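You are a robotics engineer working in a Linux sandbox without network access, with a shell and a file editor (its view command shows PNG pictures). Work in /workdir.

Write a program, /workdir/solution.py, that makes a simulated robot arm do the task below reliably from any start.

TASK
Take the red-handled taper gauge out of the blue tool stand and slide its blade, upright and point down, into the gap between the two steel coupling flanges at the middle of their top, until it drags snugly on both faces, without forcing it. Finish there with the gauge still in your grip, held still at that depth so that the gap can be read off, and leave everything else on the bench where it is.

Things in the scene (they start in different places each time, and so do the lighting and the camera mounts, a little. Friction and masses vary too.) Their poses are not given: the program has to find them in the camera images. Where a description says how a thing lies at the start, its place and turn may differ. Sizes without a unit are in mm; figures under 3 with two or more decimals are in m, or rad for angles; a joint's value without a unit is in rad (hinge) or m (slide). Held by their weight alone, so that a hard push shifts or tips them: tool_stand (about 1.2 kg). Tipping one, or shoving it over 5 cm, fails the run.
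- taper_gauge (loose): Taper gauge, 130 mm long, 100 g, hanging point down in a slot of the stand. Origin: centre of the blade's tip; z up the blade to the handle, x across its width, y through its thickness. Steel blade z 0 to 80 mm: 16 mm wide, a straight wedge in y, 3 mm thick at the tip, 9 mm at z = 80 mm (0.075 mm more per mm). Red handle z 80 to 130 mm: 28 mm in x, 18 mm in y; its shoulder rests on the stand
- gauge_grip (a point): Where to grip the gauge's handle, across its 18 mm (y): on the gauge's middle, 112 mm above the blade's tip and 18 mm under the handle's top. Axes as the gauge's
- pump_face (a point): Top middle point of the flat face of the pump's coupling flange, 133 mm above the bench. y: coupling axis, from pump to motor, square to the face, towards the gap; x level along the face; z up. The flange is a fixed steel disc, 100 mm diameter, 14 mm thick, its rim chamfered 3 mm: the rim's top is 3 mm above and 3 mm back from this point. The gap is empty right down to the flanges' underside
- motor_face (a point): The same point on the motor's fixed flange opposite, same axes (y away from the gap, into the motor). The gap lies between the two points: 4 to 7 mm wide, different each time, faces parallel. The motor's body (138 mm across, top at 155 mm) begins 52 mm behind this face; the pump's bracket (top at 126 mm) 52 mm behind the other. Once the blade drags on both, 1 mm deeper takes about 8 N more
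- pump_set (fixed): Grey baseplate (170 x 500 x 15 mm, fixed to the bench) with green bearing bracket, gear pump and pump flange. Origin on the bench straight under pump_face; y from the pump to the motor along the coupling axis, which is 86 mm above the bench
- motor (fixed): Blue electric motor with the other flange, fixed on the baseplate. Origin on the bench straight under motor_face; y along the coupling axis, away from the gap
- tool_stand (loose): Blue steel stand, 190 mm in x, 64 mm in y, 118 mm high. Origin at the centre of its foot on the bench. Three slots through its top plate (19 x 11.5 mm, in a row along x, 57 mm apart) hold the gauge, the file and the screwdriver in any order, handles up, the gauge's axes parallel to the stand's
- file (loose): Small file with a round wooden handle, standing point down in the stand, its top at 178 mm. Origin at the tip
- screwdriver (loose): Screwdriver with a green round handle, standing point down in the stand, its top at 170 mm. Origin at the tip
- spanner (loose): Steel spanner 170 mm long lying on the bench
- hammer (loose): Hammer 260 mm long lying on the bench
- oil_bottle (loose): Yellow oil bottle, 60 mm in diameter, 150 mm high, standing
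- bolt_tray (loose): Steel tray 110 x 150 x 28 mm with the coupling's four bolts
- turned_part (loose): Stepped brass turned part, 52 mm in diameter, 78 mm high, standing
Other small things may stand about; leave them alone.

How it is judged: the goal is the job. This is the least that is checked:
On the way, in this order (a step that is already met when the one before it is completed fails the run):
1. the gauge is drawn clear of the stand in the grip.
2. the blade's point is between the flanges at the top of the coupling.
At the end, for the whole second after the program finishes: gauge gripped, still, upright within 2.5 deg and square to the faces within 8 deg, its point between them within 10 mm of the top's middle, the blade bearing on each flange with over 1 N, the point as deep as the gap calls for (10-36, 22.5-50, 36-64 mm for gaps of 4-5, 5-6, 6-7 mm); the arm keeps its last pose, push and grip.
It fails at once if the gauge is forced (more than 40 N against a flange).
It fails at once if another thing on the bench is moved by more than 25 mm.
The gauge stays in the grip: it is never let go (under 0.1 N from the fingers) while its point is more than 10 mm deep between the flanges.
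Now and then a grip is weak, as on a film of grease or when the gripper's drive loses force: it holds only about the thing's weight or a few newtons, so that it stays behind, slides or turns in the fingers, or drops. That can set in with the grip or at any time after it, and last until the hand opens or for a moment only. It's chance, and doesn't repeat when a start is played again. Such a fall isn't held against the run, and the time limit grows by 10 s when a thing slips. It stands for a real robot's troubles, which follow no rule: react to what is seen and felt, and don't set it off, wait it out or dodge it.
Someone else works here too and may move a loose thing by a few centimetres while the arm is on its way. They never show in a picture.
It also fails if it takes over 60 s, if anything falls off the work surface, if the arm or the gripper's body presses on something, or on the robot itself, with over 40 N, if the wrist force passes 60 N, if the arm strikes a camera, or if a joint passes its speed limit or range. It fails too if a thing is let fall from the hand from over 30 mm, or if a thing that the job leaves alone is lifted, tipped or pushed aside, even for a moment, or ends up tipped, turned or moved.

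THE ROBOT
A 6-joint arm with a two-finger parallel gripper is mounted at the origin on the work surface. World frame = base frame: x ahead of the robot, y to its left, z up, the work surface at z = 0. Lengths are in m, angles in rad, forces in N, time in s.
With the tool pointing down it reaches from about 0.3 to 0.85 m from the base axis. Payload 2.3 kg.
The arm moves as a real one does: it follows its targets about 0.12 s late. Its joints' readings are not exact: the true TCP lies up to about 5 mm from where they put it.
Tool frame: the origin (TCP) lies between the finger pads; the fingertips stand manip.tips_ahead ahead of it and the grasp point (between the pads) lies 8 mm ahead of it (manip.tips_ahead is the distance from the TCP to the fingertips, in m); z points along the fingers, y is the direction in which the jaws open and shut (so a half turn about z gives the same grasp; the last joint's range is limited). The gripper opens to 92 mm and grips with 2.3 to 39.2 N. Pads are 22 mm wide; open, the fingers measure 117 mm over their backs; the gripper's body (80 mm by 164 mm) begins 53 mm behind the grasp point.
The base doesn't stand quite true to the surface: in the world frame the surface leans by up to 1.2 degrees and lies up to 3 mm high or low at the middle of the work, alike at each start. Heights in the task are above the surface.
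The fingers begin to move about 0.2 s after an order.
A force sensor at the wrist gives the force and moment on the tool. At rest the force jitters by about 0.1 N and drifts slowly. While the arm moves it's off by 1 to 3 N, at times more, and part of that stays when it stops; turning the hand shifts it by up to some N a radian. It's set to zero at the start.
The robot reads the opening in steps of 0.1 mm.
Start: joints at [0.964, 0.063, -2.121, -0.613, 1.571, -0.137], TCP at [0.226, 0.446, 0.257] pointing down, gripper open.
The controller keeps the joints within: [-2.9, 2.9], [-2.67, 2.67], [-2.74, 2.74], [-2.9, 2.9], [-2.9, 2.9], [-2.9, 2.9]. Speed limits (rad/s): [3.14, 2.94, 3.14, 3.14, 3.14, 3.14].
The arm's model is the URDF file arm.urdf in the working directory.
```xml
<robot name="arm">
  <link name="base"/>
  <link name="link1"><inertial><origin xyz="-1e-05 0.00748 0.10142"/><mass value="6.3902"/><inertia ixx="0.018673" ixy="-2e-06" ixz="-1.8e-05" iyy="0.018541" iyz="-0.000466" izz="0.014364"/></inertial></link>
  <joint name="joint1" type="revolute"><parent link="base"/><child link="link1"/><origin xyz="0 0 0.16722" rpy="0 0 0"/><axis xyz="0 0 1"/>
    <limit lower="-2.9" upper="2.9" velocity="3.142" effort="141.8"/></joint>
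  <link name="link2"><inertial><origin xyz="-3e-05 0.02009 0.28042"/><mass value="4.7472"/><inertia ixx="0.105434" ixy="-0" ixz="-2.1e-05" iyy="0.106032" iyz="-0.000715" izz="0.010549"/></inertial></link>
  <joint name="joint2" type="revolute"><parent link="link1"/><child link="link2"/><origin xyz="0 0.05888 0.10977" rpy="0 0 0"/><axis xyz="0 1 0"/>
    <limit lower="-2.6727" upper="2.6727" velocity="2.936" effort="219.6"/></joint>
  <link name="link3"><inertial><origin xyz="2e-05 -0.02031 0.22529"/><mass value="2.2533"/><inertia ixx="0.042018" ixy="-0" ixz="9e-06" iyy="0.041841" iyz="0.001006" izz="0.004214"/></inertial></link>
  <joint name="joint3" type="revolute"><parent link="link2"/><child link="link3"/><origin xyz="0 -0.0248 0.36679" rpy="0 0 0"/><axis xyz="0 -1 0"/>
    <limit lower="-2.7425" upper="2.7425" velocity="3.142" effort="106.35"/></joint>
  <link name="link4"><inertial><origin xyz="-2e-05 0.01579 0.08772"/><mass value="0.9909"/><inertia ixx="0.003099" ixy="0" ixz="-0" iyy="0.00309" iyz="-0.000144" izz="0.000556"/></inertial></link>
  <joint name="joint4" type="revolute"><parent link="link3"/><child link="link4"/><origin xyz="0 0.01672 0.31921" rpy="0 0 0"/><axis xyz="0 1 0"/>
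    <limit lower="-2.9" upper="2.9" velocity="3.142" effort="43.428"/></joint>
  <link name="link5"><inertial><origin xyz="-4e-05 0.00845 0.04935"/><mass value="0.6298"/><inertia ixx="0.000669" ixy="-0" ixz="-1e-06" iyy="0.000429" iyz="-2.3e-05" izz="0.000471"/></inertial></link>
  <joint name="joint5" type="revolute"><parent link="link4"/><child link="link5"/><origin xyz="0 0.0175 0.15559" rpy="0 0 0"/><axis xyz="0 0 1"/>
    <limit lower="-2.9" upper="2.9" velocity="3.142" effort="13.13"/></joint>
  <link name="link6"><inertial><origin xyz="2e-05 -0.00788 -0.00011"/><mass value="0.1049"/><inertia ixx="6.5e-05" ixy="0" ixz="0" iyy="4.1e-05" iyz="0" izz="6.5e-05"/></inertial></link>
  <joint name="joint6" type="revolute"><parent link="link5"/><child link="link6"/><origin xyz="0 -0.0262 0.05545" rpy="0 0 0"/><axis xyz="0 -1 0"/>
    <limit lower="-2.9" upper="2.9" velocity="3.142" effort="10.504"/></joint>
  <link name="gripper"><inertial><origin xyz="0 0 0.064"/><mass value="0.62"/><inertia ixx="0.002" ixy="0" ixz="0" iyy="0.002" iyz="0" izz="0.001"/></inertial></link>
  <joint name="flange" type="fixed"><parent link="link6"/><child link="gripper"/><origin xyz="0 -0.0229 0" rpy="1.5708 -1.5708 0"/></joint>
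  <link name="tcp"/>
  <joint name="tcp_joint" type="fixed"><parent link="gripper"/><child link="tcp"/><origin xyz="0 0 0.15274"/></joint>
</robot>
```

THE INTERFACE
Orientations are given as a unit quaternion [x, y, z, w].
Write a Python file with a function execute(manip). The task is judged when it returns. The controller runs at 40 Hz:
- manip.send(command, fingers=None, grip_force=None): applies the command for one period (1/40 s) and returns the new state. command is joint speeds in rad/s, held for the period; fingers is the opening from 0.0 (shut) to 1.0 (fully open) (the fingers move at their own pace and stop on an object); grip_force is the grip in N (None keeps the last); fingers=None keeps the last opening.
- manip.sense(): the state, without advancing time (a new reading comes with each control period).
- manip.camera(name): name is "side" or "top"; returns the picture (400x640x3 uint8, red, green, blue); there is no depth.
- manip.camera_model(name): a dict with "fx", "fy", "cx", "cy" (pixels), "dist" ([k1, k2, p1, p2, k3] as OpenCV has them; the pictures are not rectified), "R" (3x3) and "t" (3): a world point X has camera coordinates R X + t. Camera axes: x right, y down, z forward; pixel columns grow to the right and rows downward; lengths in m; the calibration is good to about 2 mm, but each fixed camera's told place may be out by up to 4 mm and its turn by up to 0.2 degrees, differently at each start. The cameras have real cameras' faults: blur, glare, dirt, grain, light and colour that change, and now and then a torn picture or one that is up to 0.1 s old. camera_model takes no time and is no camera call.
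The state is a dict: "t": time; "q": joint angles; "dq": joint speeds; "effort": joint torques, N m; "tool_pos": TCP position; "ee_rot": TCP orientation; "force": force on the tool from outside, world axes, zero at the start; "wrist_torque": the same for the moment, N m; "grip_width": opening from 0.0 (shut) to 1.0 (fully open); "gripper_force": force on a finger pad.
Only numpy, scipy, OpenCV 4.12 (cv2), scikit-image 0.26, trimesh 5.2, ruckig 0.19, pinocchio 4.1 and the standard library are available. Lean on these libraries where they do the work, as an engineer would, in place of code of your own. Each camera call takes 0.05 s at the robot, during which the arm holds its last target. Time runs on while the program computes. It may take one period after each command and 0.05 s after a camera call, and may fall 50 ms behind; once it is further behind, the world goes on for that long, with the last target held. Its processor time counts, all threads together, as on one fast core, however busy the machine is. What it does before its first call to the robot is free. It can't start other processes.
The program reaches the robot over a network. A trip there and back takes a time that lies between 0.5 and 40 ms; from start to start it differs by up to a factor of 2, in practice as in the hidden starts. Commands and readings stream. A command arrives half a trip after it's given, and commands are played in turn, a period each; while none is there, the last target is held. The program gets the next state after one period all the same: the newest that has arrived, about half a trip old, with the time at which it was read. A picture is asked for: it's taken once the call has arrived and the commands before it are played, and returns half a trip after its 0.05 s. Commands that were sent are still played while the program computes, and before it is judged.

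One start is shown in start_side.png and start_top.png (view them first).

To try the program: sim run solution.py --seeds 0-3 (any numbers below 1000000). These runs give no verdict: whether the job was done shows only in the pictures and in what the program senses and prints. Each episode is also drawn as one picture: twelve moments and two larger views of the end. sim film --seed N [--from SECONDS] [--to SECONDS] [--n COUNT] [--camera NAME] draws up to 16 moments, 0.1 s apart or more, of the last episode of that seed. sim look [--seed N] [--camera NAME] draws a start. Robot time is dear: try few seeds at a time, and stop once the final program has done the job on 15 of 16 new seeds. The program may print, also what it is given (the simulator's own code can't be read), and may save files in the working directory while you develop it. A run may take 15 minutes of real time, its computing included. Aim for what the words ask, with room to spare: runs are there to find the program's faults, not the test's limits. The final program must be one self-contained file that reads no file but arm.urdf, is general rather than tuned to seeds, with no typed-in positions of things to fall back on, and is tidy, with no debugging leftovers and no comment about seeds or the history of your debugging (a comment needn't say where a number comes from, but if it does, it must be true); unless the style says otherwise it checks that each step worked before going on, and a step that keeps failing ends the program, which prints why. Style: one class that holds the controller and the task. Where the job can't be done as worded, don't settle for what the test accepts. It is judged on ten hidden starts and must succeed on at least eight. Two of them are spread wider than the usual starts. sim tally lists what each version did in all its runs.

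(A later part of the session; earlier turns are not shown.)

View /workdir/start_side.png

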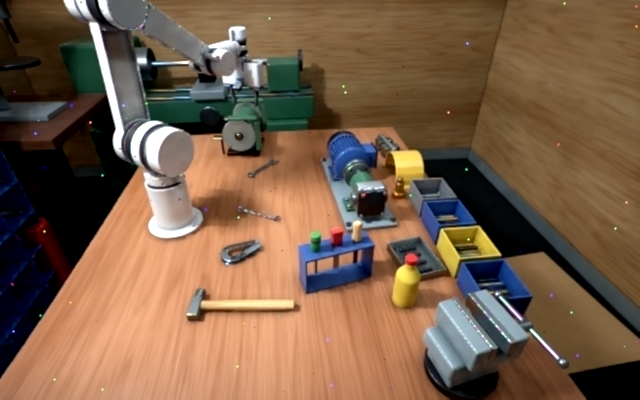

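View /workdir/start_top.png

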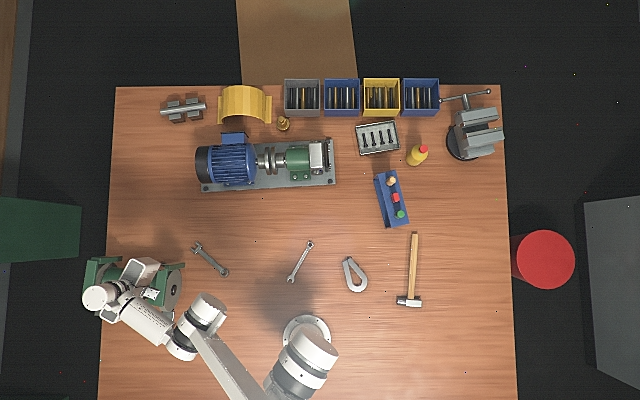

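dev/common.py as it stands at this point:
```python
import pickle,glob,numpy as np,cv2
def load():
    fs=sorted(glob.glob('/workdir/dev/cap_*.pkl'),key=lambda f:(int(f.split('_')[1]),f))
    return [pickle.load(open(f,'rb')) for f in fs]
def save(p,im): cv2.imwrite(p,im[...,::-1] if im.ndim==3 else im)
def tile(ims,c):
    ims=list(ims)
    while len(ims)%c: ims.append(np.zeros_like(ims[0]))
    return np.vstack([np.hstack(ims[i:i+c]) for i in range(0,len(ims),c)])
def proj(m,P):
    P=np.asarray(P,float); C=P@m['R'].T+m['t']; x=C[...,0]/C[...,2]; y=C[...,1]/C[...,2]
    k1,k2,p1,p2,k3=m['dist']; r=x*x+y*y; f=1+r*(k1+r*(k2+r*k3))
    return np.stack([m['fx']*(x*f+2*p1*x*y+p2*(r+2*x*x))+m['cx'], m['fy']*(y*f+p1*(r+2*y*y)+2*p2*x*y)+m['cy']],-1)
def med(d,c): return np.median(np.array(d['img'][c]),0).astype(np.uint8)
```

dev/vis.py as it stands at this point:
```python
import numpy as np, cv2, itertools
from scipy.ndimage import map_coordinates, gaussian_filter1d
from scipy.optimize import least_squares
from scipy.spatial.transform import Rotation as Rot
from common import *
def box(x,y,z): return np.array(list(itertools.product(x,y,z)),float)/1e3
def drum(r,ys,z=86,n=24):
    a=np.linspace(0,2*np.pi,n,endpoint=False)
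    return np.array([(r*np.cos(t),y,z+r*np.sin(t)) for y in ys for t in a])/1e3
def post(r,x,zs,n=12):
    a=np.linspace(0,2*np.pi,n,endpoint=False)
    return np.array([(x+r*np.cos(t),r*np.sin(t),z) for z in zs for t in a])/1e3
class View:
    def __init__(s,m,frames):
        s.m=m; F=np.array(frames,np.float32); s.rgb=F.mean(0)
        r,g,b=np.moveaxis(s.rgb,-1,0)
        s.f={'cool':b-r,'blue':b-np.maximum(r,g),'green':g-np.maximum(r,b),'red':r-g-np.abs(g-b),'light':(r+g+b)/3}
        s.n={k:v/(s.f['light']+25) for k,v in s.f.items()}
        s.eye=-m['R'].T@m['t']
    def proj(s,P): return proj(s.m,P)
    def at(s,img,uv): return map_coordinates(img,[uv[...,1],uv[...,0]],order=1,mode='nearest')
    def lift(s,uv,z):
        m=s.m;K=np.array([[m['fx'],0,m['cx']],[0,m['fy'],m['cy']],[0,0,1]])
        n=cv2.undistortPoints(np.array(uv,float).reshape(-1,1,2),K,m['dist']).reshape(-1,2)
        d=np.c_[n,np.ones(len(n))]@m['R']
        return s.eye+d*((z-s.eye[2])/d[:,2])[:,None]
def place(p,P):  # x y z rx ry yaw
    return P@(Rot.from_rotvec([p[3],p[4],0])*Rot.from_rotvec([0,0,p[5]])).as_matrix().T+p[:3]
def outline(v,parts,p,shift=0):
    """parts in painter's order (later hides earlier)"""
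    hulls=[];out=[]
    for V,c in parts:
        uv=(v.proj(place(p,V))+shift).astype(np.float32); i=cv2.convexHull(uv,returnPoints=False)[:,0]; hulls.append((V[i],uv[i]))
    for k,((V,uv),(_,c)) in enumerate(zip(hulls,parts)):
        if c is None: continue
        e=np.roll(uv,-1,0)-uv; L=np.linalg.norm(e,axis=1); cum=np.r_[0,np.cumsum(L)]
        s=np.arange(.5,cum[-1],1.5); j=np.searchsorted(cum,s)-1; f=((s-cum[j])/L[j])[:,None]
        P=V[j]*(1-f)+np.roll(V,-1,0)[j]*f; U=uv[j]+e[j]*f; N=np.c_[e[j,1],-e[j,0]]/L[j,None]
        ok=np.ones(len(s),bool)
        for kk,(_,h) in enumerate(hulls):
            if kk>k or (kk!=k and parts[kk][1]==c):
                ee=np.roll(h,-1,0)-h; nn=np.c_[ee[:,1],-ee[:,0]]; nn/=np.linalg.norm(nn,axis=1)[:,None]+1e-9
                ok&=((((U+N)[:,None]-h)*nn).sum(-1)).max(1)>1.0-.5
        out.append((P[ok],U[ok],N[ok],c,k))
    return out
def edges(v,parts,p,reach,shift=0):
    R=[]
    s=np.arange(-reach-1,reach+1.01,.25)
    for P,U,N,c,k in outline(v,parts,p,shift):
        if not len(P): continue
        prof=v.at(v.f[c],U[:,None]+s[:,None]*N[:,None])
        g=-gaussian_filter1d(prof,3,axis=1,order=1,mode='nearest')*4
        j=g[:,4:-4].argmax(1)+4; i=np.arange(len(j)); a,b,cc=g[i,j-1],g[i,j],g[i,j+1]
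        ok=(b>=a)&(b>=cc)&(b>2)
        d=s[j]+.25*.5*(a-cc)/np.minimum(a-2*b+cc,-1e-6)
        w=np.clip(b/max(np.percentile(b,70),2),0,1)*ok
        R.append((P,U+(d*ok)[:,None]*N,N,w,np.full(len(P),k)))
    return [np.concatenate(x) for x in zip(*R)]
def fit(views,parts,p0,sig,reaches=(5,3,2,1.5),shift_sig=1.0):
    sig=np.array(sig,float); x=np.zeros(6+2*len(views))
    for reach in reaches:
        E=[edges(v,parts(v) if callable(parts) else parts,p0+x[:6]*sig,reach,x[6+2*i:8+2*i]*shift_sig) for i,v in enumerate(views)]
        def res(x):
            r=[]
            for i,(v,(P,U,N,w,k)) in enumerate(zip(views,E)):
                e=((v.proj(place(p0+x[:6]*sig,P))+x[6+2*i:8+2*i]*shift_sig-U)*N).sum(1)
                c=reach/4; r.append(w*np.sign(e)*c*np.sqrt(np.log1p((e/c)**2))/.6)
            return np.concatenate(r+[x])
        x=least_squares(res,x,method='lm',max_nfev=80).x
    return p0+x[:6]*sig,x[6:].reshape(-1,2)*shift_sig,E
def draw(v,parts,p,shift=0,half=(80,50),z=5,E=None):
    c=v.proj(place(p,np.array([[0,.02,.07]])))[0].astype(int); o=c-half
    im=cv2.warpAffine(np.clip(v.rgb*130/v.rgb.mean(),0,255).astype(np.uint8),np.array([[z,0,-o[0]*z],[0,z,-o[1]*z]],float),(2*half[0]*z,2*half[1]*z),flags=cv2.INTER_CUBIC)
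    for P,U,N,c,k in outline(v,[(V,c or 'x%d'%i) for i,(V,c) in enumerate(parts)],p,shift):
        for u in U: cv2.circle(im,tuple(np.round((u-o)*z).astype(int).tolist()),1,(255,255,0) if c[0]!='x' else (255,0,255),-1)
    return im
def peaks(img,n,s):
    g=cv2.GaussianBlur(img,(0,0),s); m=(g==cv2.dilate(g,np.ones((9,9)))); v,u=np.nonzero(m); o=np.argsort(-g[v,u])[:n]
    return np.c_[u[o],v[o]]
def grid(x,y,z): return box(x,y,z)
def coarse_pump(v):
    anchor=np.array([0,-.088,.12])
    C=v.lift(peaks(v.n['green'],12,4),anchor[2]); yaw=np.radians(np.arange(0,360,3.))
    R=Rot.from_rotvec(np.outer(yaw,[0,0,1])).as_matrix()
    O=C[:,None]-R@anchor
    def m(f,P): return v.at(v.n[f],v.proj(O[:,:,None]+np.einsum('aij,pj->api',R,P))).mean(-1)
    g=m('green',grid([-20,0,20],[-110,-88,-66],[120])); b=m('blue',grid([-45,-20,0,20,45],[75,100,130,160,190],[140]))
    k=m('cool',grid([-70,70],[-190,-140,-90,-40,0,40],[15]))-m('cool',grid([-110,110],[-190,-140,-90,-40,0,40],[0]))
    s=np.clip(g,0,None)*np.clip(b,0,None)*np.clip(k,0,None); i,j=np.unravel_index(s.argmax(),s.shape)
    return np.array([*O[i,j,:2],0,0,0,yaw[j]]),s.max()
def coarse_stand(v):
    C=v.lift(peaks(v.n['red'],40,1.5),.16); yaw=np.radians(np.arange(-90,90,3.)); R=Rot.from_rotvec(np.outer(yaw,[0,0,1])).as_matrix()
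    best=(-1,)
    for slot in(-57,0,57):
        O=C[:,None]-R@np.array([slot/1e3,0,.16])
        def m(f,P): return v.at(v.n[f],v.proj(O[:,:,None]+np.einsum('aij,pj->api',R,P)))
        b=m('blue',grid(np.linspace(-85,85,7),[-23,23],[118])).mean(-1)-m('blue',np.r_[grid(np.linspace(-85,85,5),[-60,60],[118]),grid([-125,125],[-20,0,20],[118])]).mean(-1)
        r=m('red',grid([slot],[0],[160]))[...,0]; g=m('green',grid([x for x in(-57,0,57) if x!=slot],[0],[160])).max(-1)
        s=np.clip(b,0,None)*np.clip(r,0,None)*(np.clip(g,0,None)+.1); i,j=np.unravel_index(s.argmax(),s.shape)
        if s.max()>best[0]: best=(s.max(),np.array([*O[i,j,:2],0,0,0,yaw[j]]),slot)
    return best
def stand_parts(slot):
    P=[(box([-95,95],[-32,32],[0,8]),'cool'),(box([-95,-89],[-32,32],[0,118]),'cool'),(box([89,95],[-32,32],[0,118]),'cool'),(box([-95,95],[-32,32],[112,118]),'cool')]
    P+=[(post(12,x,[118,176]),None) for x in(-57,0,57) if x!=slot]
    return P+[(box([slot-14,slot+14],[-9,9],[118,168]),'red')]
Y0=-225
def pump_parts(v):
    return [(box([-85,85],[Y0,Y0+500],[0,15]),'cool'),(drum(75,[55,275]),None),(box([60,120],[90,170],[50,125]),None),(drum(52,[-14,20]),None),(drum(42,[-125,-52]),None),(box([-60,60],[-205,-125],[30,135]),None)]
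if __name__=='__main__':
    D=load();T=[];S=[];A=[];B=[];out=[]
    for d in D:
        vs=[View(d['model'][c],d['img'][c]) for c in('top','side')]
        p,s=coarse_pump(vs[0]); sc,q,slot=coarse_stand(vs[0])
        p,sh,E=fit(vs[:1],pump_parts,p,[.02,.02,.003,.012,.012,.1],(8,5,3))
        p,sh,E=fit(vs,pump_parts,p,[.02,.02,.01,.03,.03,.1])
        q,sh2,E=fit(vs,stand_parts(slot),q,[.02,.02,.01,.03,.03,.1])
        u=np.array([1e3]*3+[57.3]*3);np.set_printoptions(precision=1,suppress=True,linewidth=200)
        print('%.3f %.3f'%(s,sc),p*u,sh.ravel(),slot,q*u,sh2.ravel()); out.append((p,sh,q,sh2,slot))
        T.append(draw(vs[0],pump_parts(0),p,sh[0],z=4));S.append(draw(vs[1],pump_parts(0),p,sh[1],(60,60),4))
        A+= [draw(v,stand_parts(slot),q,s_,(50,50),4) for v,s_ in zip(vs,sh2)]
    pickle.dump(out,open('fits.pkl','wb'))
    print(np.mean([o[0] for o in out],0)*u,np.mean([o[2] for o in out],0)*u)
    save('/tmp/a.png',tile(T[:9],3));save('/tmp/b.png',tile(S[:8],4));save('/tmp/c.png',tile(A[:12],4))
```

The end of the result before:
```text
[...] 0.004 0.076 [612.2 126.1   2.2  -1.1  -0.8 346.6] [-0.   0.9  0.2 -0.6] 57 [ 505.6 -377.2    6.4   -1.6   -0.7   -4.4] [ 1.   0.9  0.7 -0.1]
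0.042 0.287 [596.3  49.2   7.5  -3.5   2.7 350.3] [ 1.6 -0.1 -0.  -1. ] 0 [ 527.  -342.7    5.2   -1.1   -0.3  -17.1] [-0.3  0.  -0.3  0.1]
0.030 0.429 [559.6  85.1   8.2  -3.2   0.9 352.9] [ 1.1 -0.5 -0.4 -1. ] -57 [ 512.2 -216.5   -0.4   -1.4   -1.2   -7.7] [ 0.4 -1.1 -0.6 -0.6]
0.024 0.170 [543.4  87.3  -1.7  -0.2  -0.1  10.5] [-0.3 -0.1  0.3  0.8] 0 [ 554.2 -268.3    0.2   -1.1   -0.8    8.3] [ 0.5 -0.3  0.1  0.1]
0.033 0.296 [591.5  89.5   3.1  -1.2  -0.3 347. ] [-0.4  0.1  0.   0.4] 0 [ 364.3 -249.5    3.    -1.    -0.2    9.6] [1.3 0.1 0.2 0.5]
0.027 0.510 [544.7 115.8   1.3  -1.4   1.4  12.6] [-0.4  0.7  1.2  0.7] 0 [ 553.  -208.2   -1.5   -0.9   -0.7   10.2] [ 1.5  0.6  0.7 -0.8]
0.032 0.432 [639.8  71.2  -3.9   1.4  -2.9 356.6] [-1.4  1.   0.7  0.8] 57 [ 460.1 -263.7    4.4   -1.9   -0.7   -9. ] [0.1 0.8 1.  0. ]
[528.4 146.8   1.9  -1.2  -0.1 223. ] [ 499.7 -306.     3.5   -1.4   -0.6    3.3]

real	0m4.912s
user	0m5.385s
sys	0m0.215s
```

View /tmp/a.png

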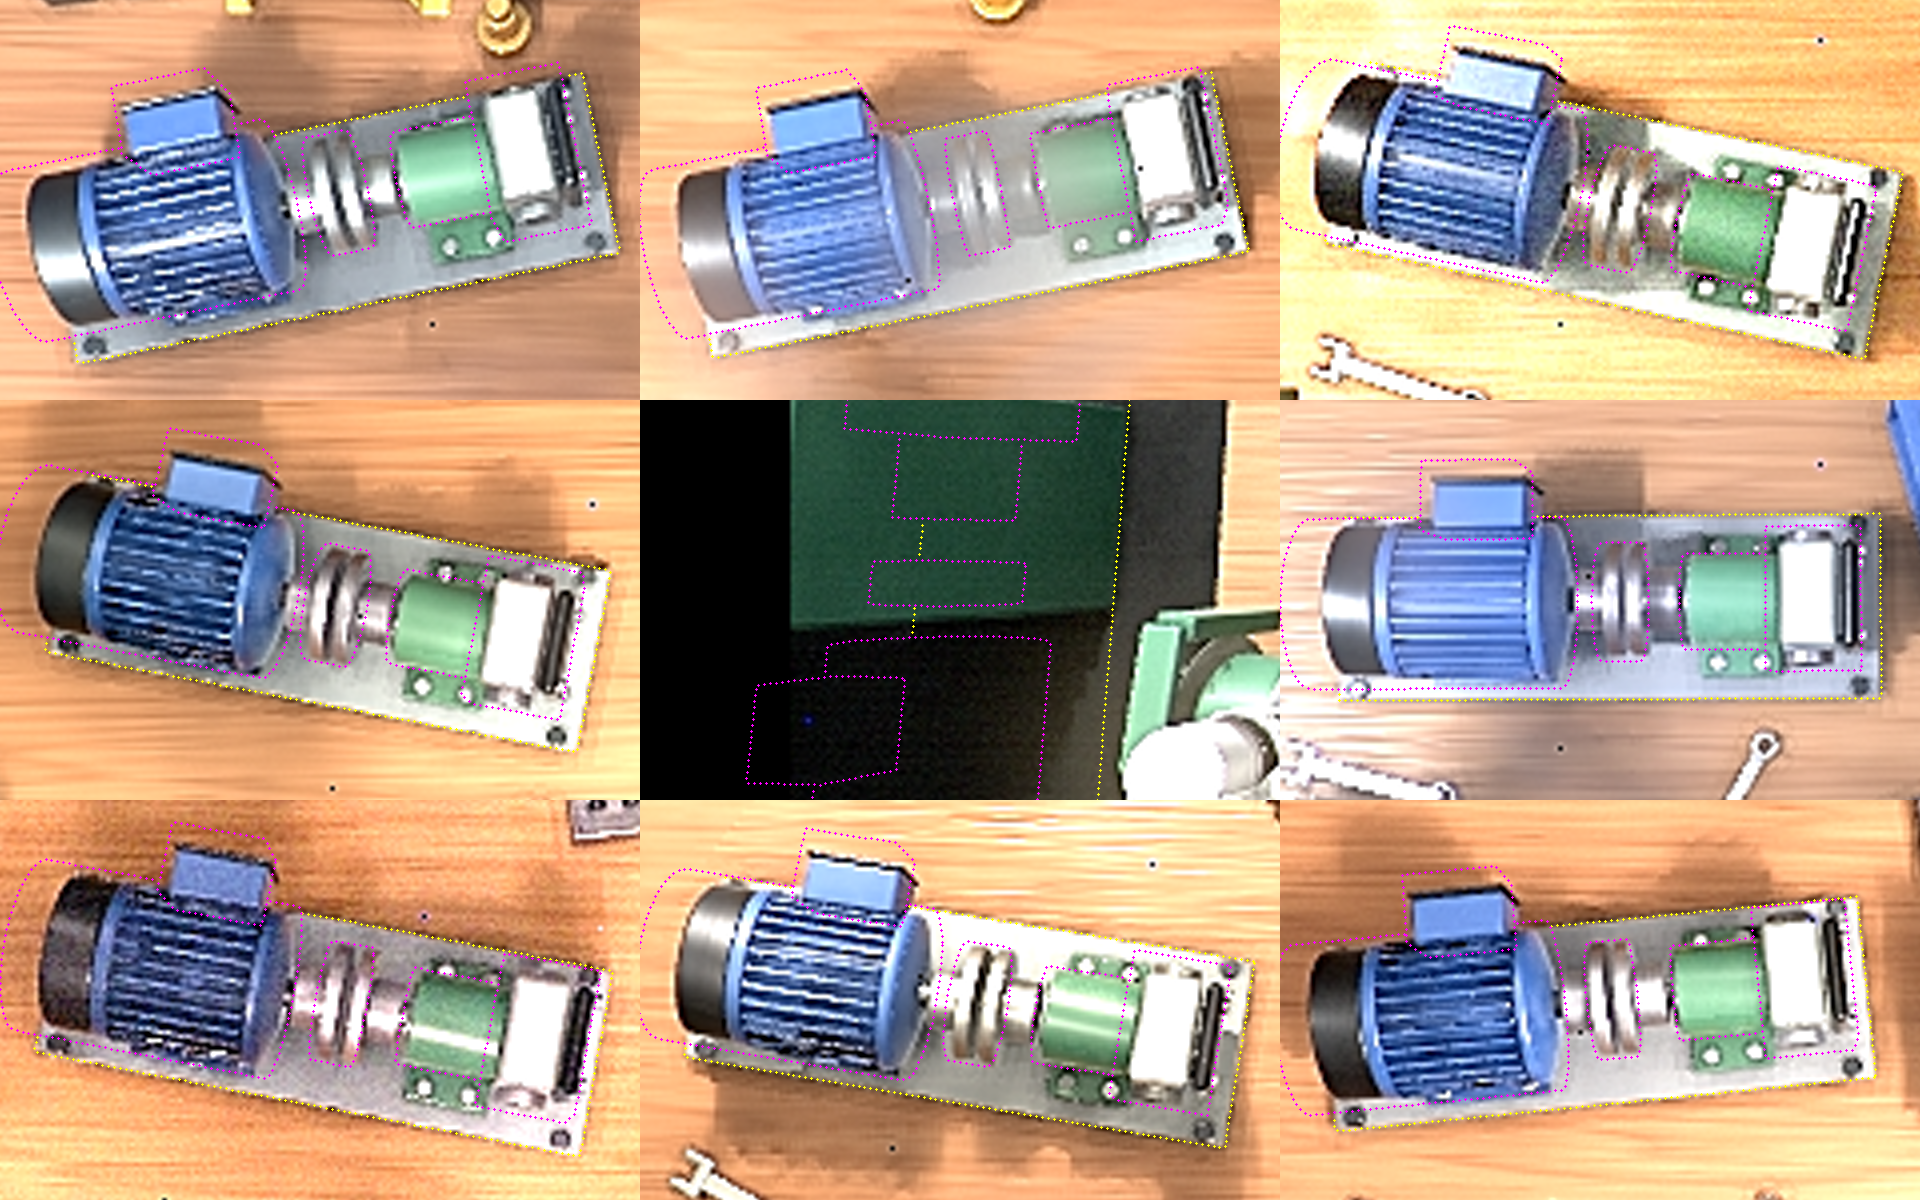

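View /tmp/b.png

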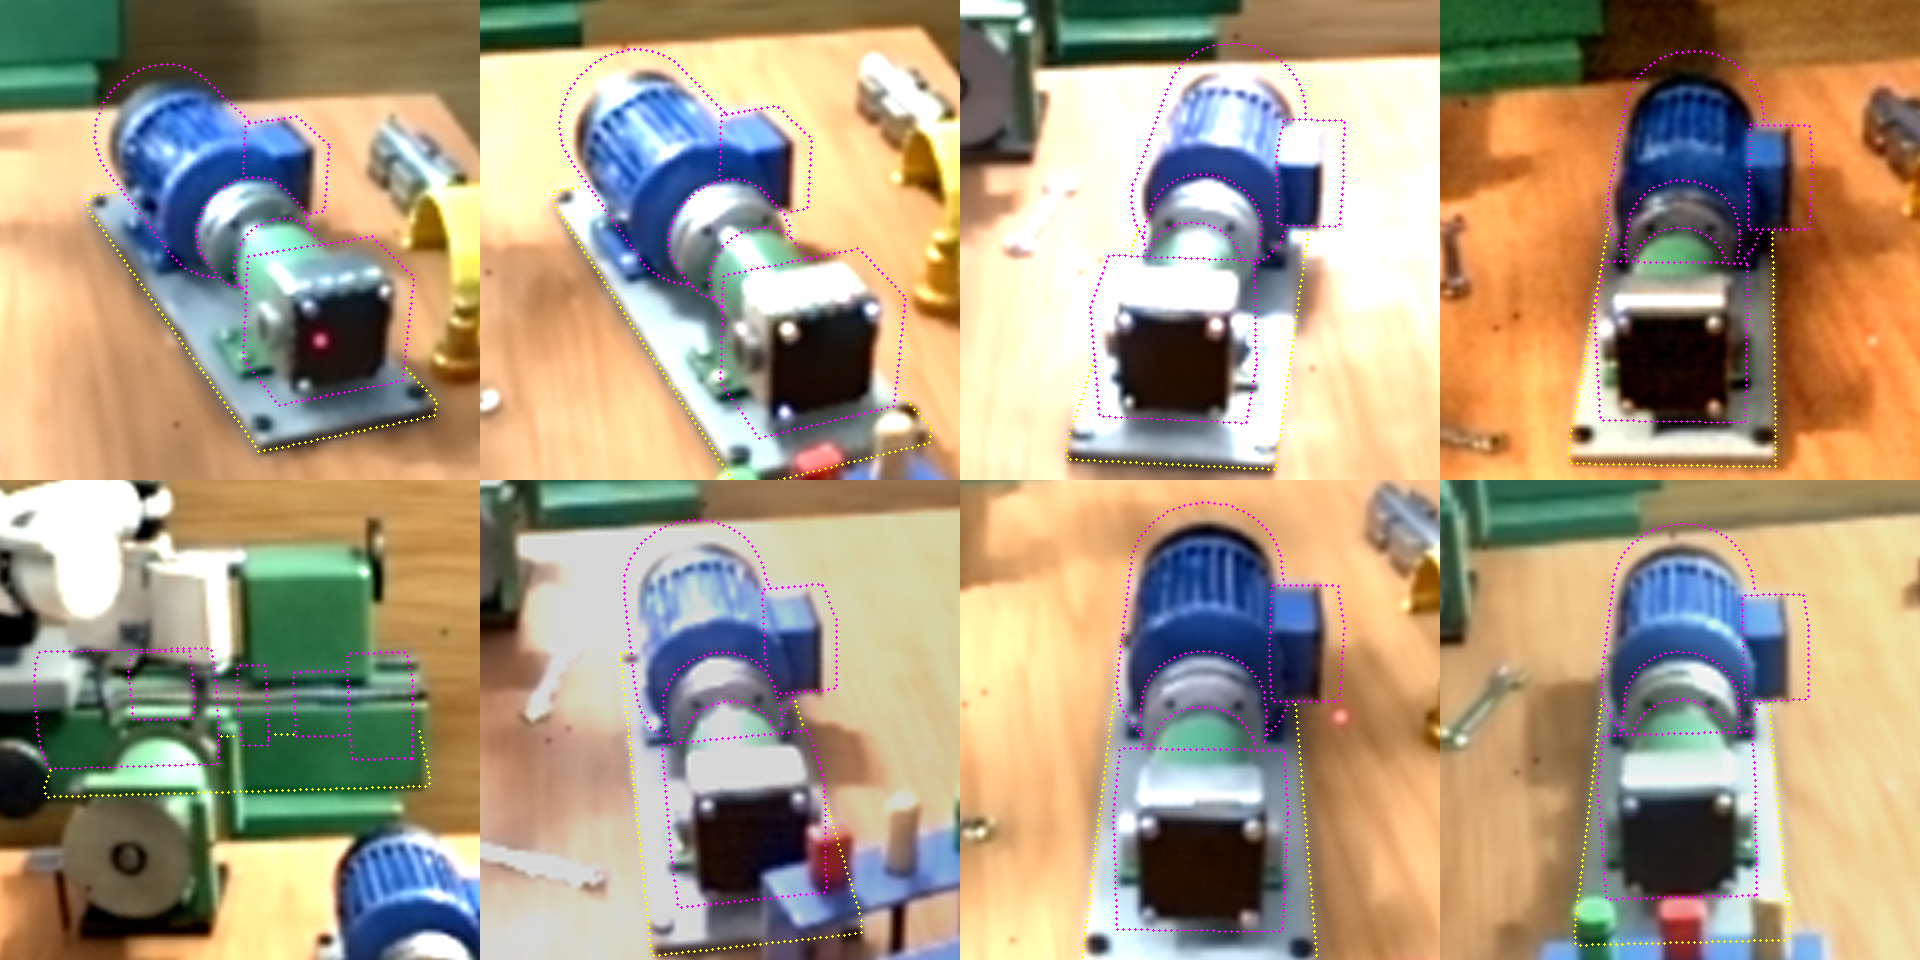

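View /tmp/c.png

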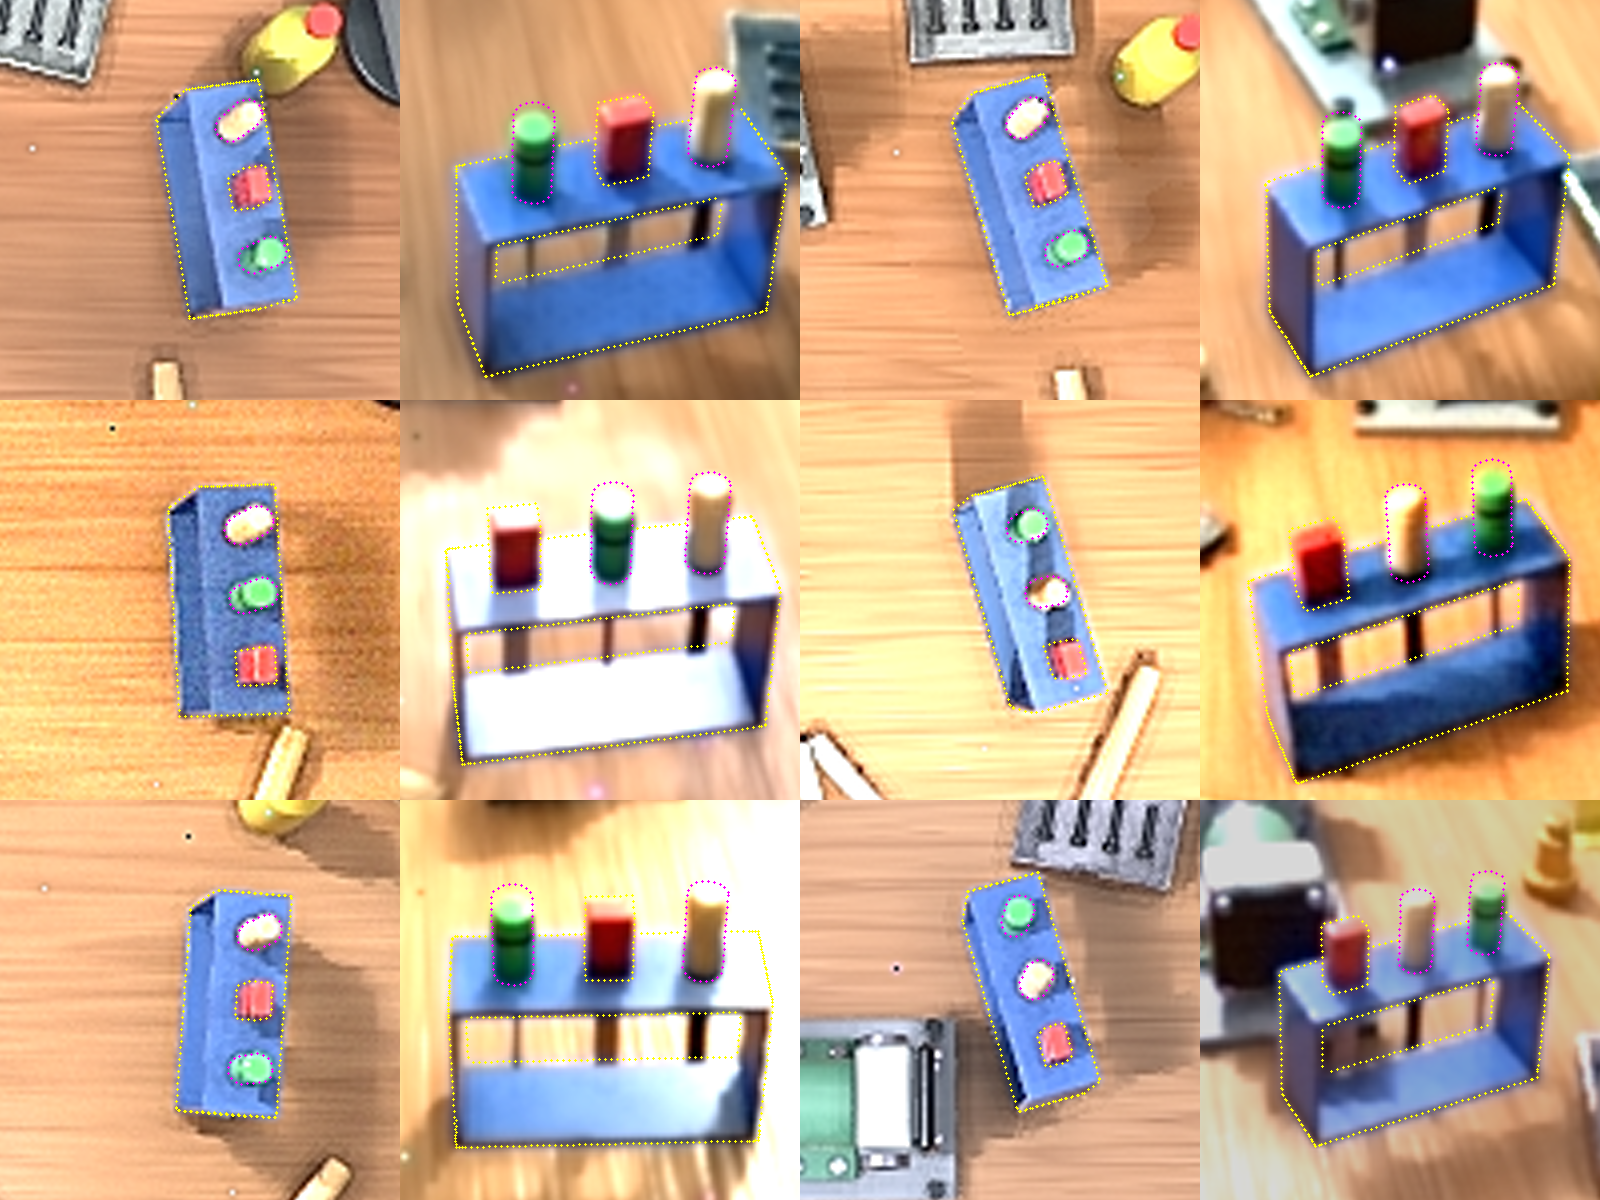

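```bash
cd /workdir/dev; cat > exp1.py <<'E'
import numpy as np, pickle, time, pinocchio as pin
from scipy.spatial.transform import Rotation as Rot
DT=.025
def execute(manip):
    m=pin.buildModelFromUrdf('arm.urdf'); d=m.createData(); fid=m.getFrameId('tcp')
    s=manip.sense(); q=s['q'].copy(); log=[]; pics=[]
    def fk(q):
        pin.framesForwardKinematics(m,d,q); return d.oMf[fid].translation.copy(),d.oMf[fid].rotation.copy()
    def step(p,R,tag,**k):
        nonlocal q
        n=q.copy()
        for _ in range(2):
            p0,R0=fk(n); J=pin.computeFrameJacobian(m,d,n,fid,pin.LOCAL_WORLD_ALIGNED)
            n+=np.linalg.solve(J,np.r_[p-p0,pin.log3(R@R0.T)])
        s=manip.send((n-q)/DT,**k); q=n; log.append(dict(s,qc=q.copy(),pc=p.copy(),tag=tag))
    def move(p,R,T,tag,lin=False):
        p0,R0=fk(q); w=pin.log3(R@R0.T); n=int(T/DT)
        for i in range(1,n+1):
            u=i/n
            if not lin: u=u**3*(10-15*u+6*u*u)
            step(p0+u*(np.array(p)-p0),pin.exp3(w*u)@R0,tag)
    def hold(T,tag='hold',**k):
        p,R=fk(q)
        for i in range(int(T/DT)): step(p,R,tag,**k)
    R=np.diag([1.,-1,-1])
    hold(.5); P=np.array([.5,-.3,.28]); move(P,R,2.5,'go'); hold(1)
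    pics.append([manip.camera(c) for c in('top','side')])
    hold(1.2,'close',fingers=.4,grip_force=10);pics.append([manip.camera(c) for c in('top','side')])
    hold(1.2,'close',fingers=0,grip_force=10)
    P=np.array([.53,.1,.28]); move(P,R,1.5,'go'); hold(1);pics.append([manip.camera(c) for c in('top','side')])
    for v in(.002,.01,.03):
        for ax in((0,0,-1),(0,0,1),(0,1,0),(0,-1,0)):
            P=P+np.array(ax)*v*1.0; move(P,R,1.0,'v%g %s'%(v,ax),True); hold(.6)
    pickle.dump((log,pics),open('/workdir/dev/exp1_%d.pkl'%(time.time()*100%1e6),'wb'))
E
cd ..; sim run dev/exp1.py --seeds 0-1; cd dev; cat >> common.py <<'E'
def plot(path,t,rows,W=1800,H=170,marks=()):
    cols=[(220,0,0),(0,160,0),(0,0,255),(200,120,0),(160,0,160),(0,150,150)];ims=[];t=np.array(t)
    X=60+(t-t[0])/(t[-1]-t[0])*(W-70)
    for name,Y in rows:
        Y=np.array(Y,float).reshape(len(t),-1);im=np.full((H,W,3),255,np.uint8);lo,hi=np.nanmin(Y),np.nanmax(Y)+1e-9
        f=lambda y:H-8-(y-lo)/(hi-lo)*(H-16)
        for y in np.linspace(lo,hi,5): cv2.line(im,(60,int(f(y))),(W,int(f(y))),(225,)*3);cv2.putText(im,'%.4g'%y,(0,int(f(y))+4),0,.4,(0,0,0))
        for s in np.arange(np.ceil(t[0]),t[-1]): x=int(np.interp(s,t,X));cv2.line(im,(x,0),(x,H),(225,)*3);cv2.putText(im,'%d'%s,(x,H-1),0,.35,(0,0,0))
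        for k in range(Y.shape[1]): cv2.polylines(im,[np.c_[X,f(Y[:,k])].astype(np.int32)],False,cols[k],1,cv2.LINE_AA)
        cv2.putText(im,name,(70,14),0,.5,(0,0,0));cv2.line(im,(0,H-1),(W,H-1),(0,0,0));ims.append(im)
    save(path,np.vstack(ims))
E
python -c "
from common import *
for n,f in enumerate(sorted(glob.glob('exp1_*.pkl'))):
  L,pics=pickle.load(open(f,'rb'));g=lambda k:np.array([l[k] for l in L])
  plot('/tmp/p%d.png'%n,g('t'),[('F',g('force')),('T',g('wrist_torque')),('dq',np.clip(g('dq'),-.15,.15)),('perr mm',np.clip(1e3*(g('tool_pos')-g('pc')),-1.5,1.5)),('qerr',np.clip(g('q')-g('qc'),-.002,.002)),('w',g('grip_width')*92),('gf',g('gripper_force'))])
save('/tmp/a.png',tile([i for p in pics for i in p],2))
"
```

View /tmp/p0.png

View /tmp/p1.png

View /tmp/a.png

```text
seed 0: ran (29.35 s)
  peaks (forces smoothed over 0.04 s; joint_speed as a share of its limit): {'wrist_N': 0.76, 'joint_speed': 0.51}
seed 1: ran (29.36 s)
  peaks (forces smoothed over 0.04 s; joint_speed as a share of its limit): {'wrist_N': 0.76, 'joint_speed': 0.51}
seed 0 drawn, picture: /workdir/pics/film_20_0.png
seed 1 drawn, picture: /workdir/pics/film_20_1.png
2 run
```

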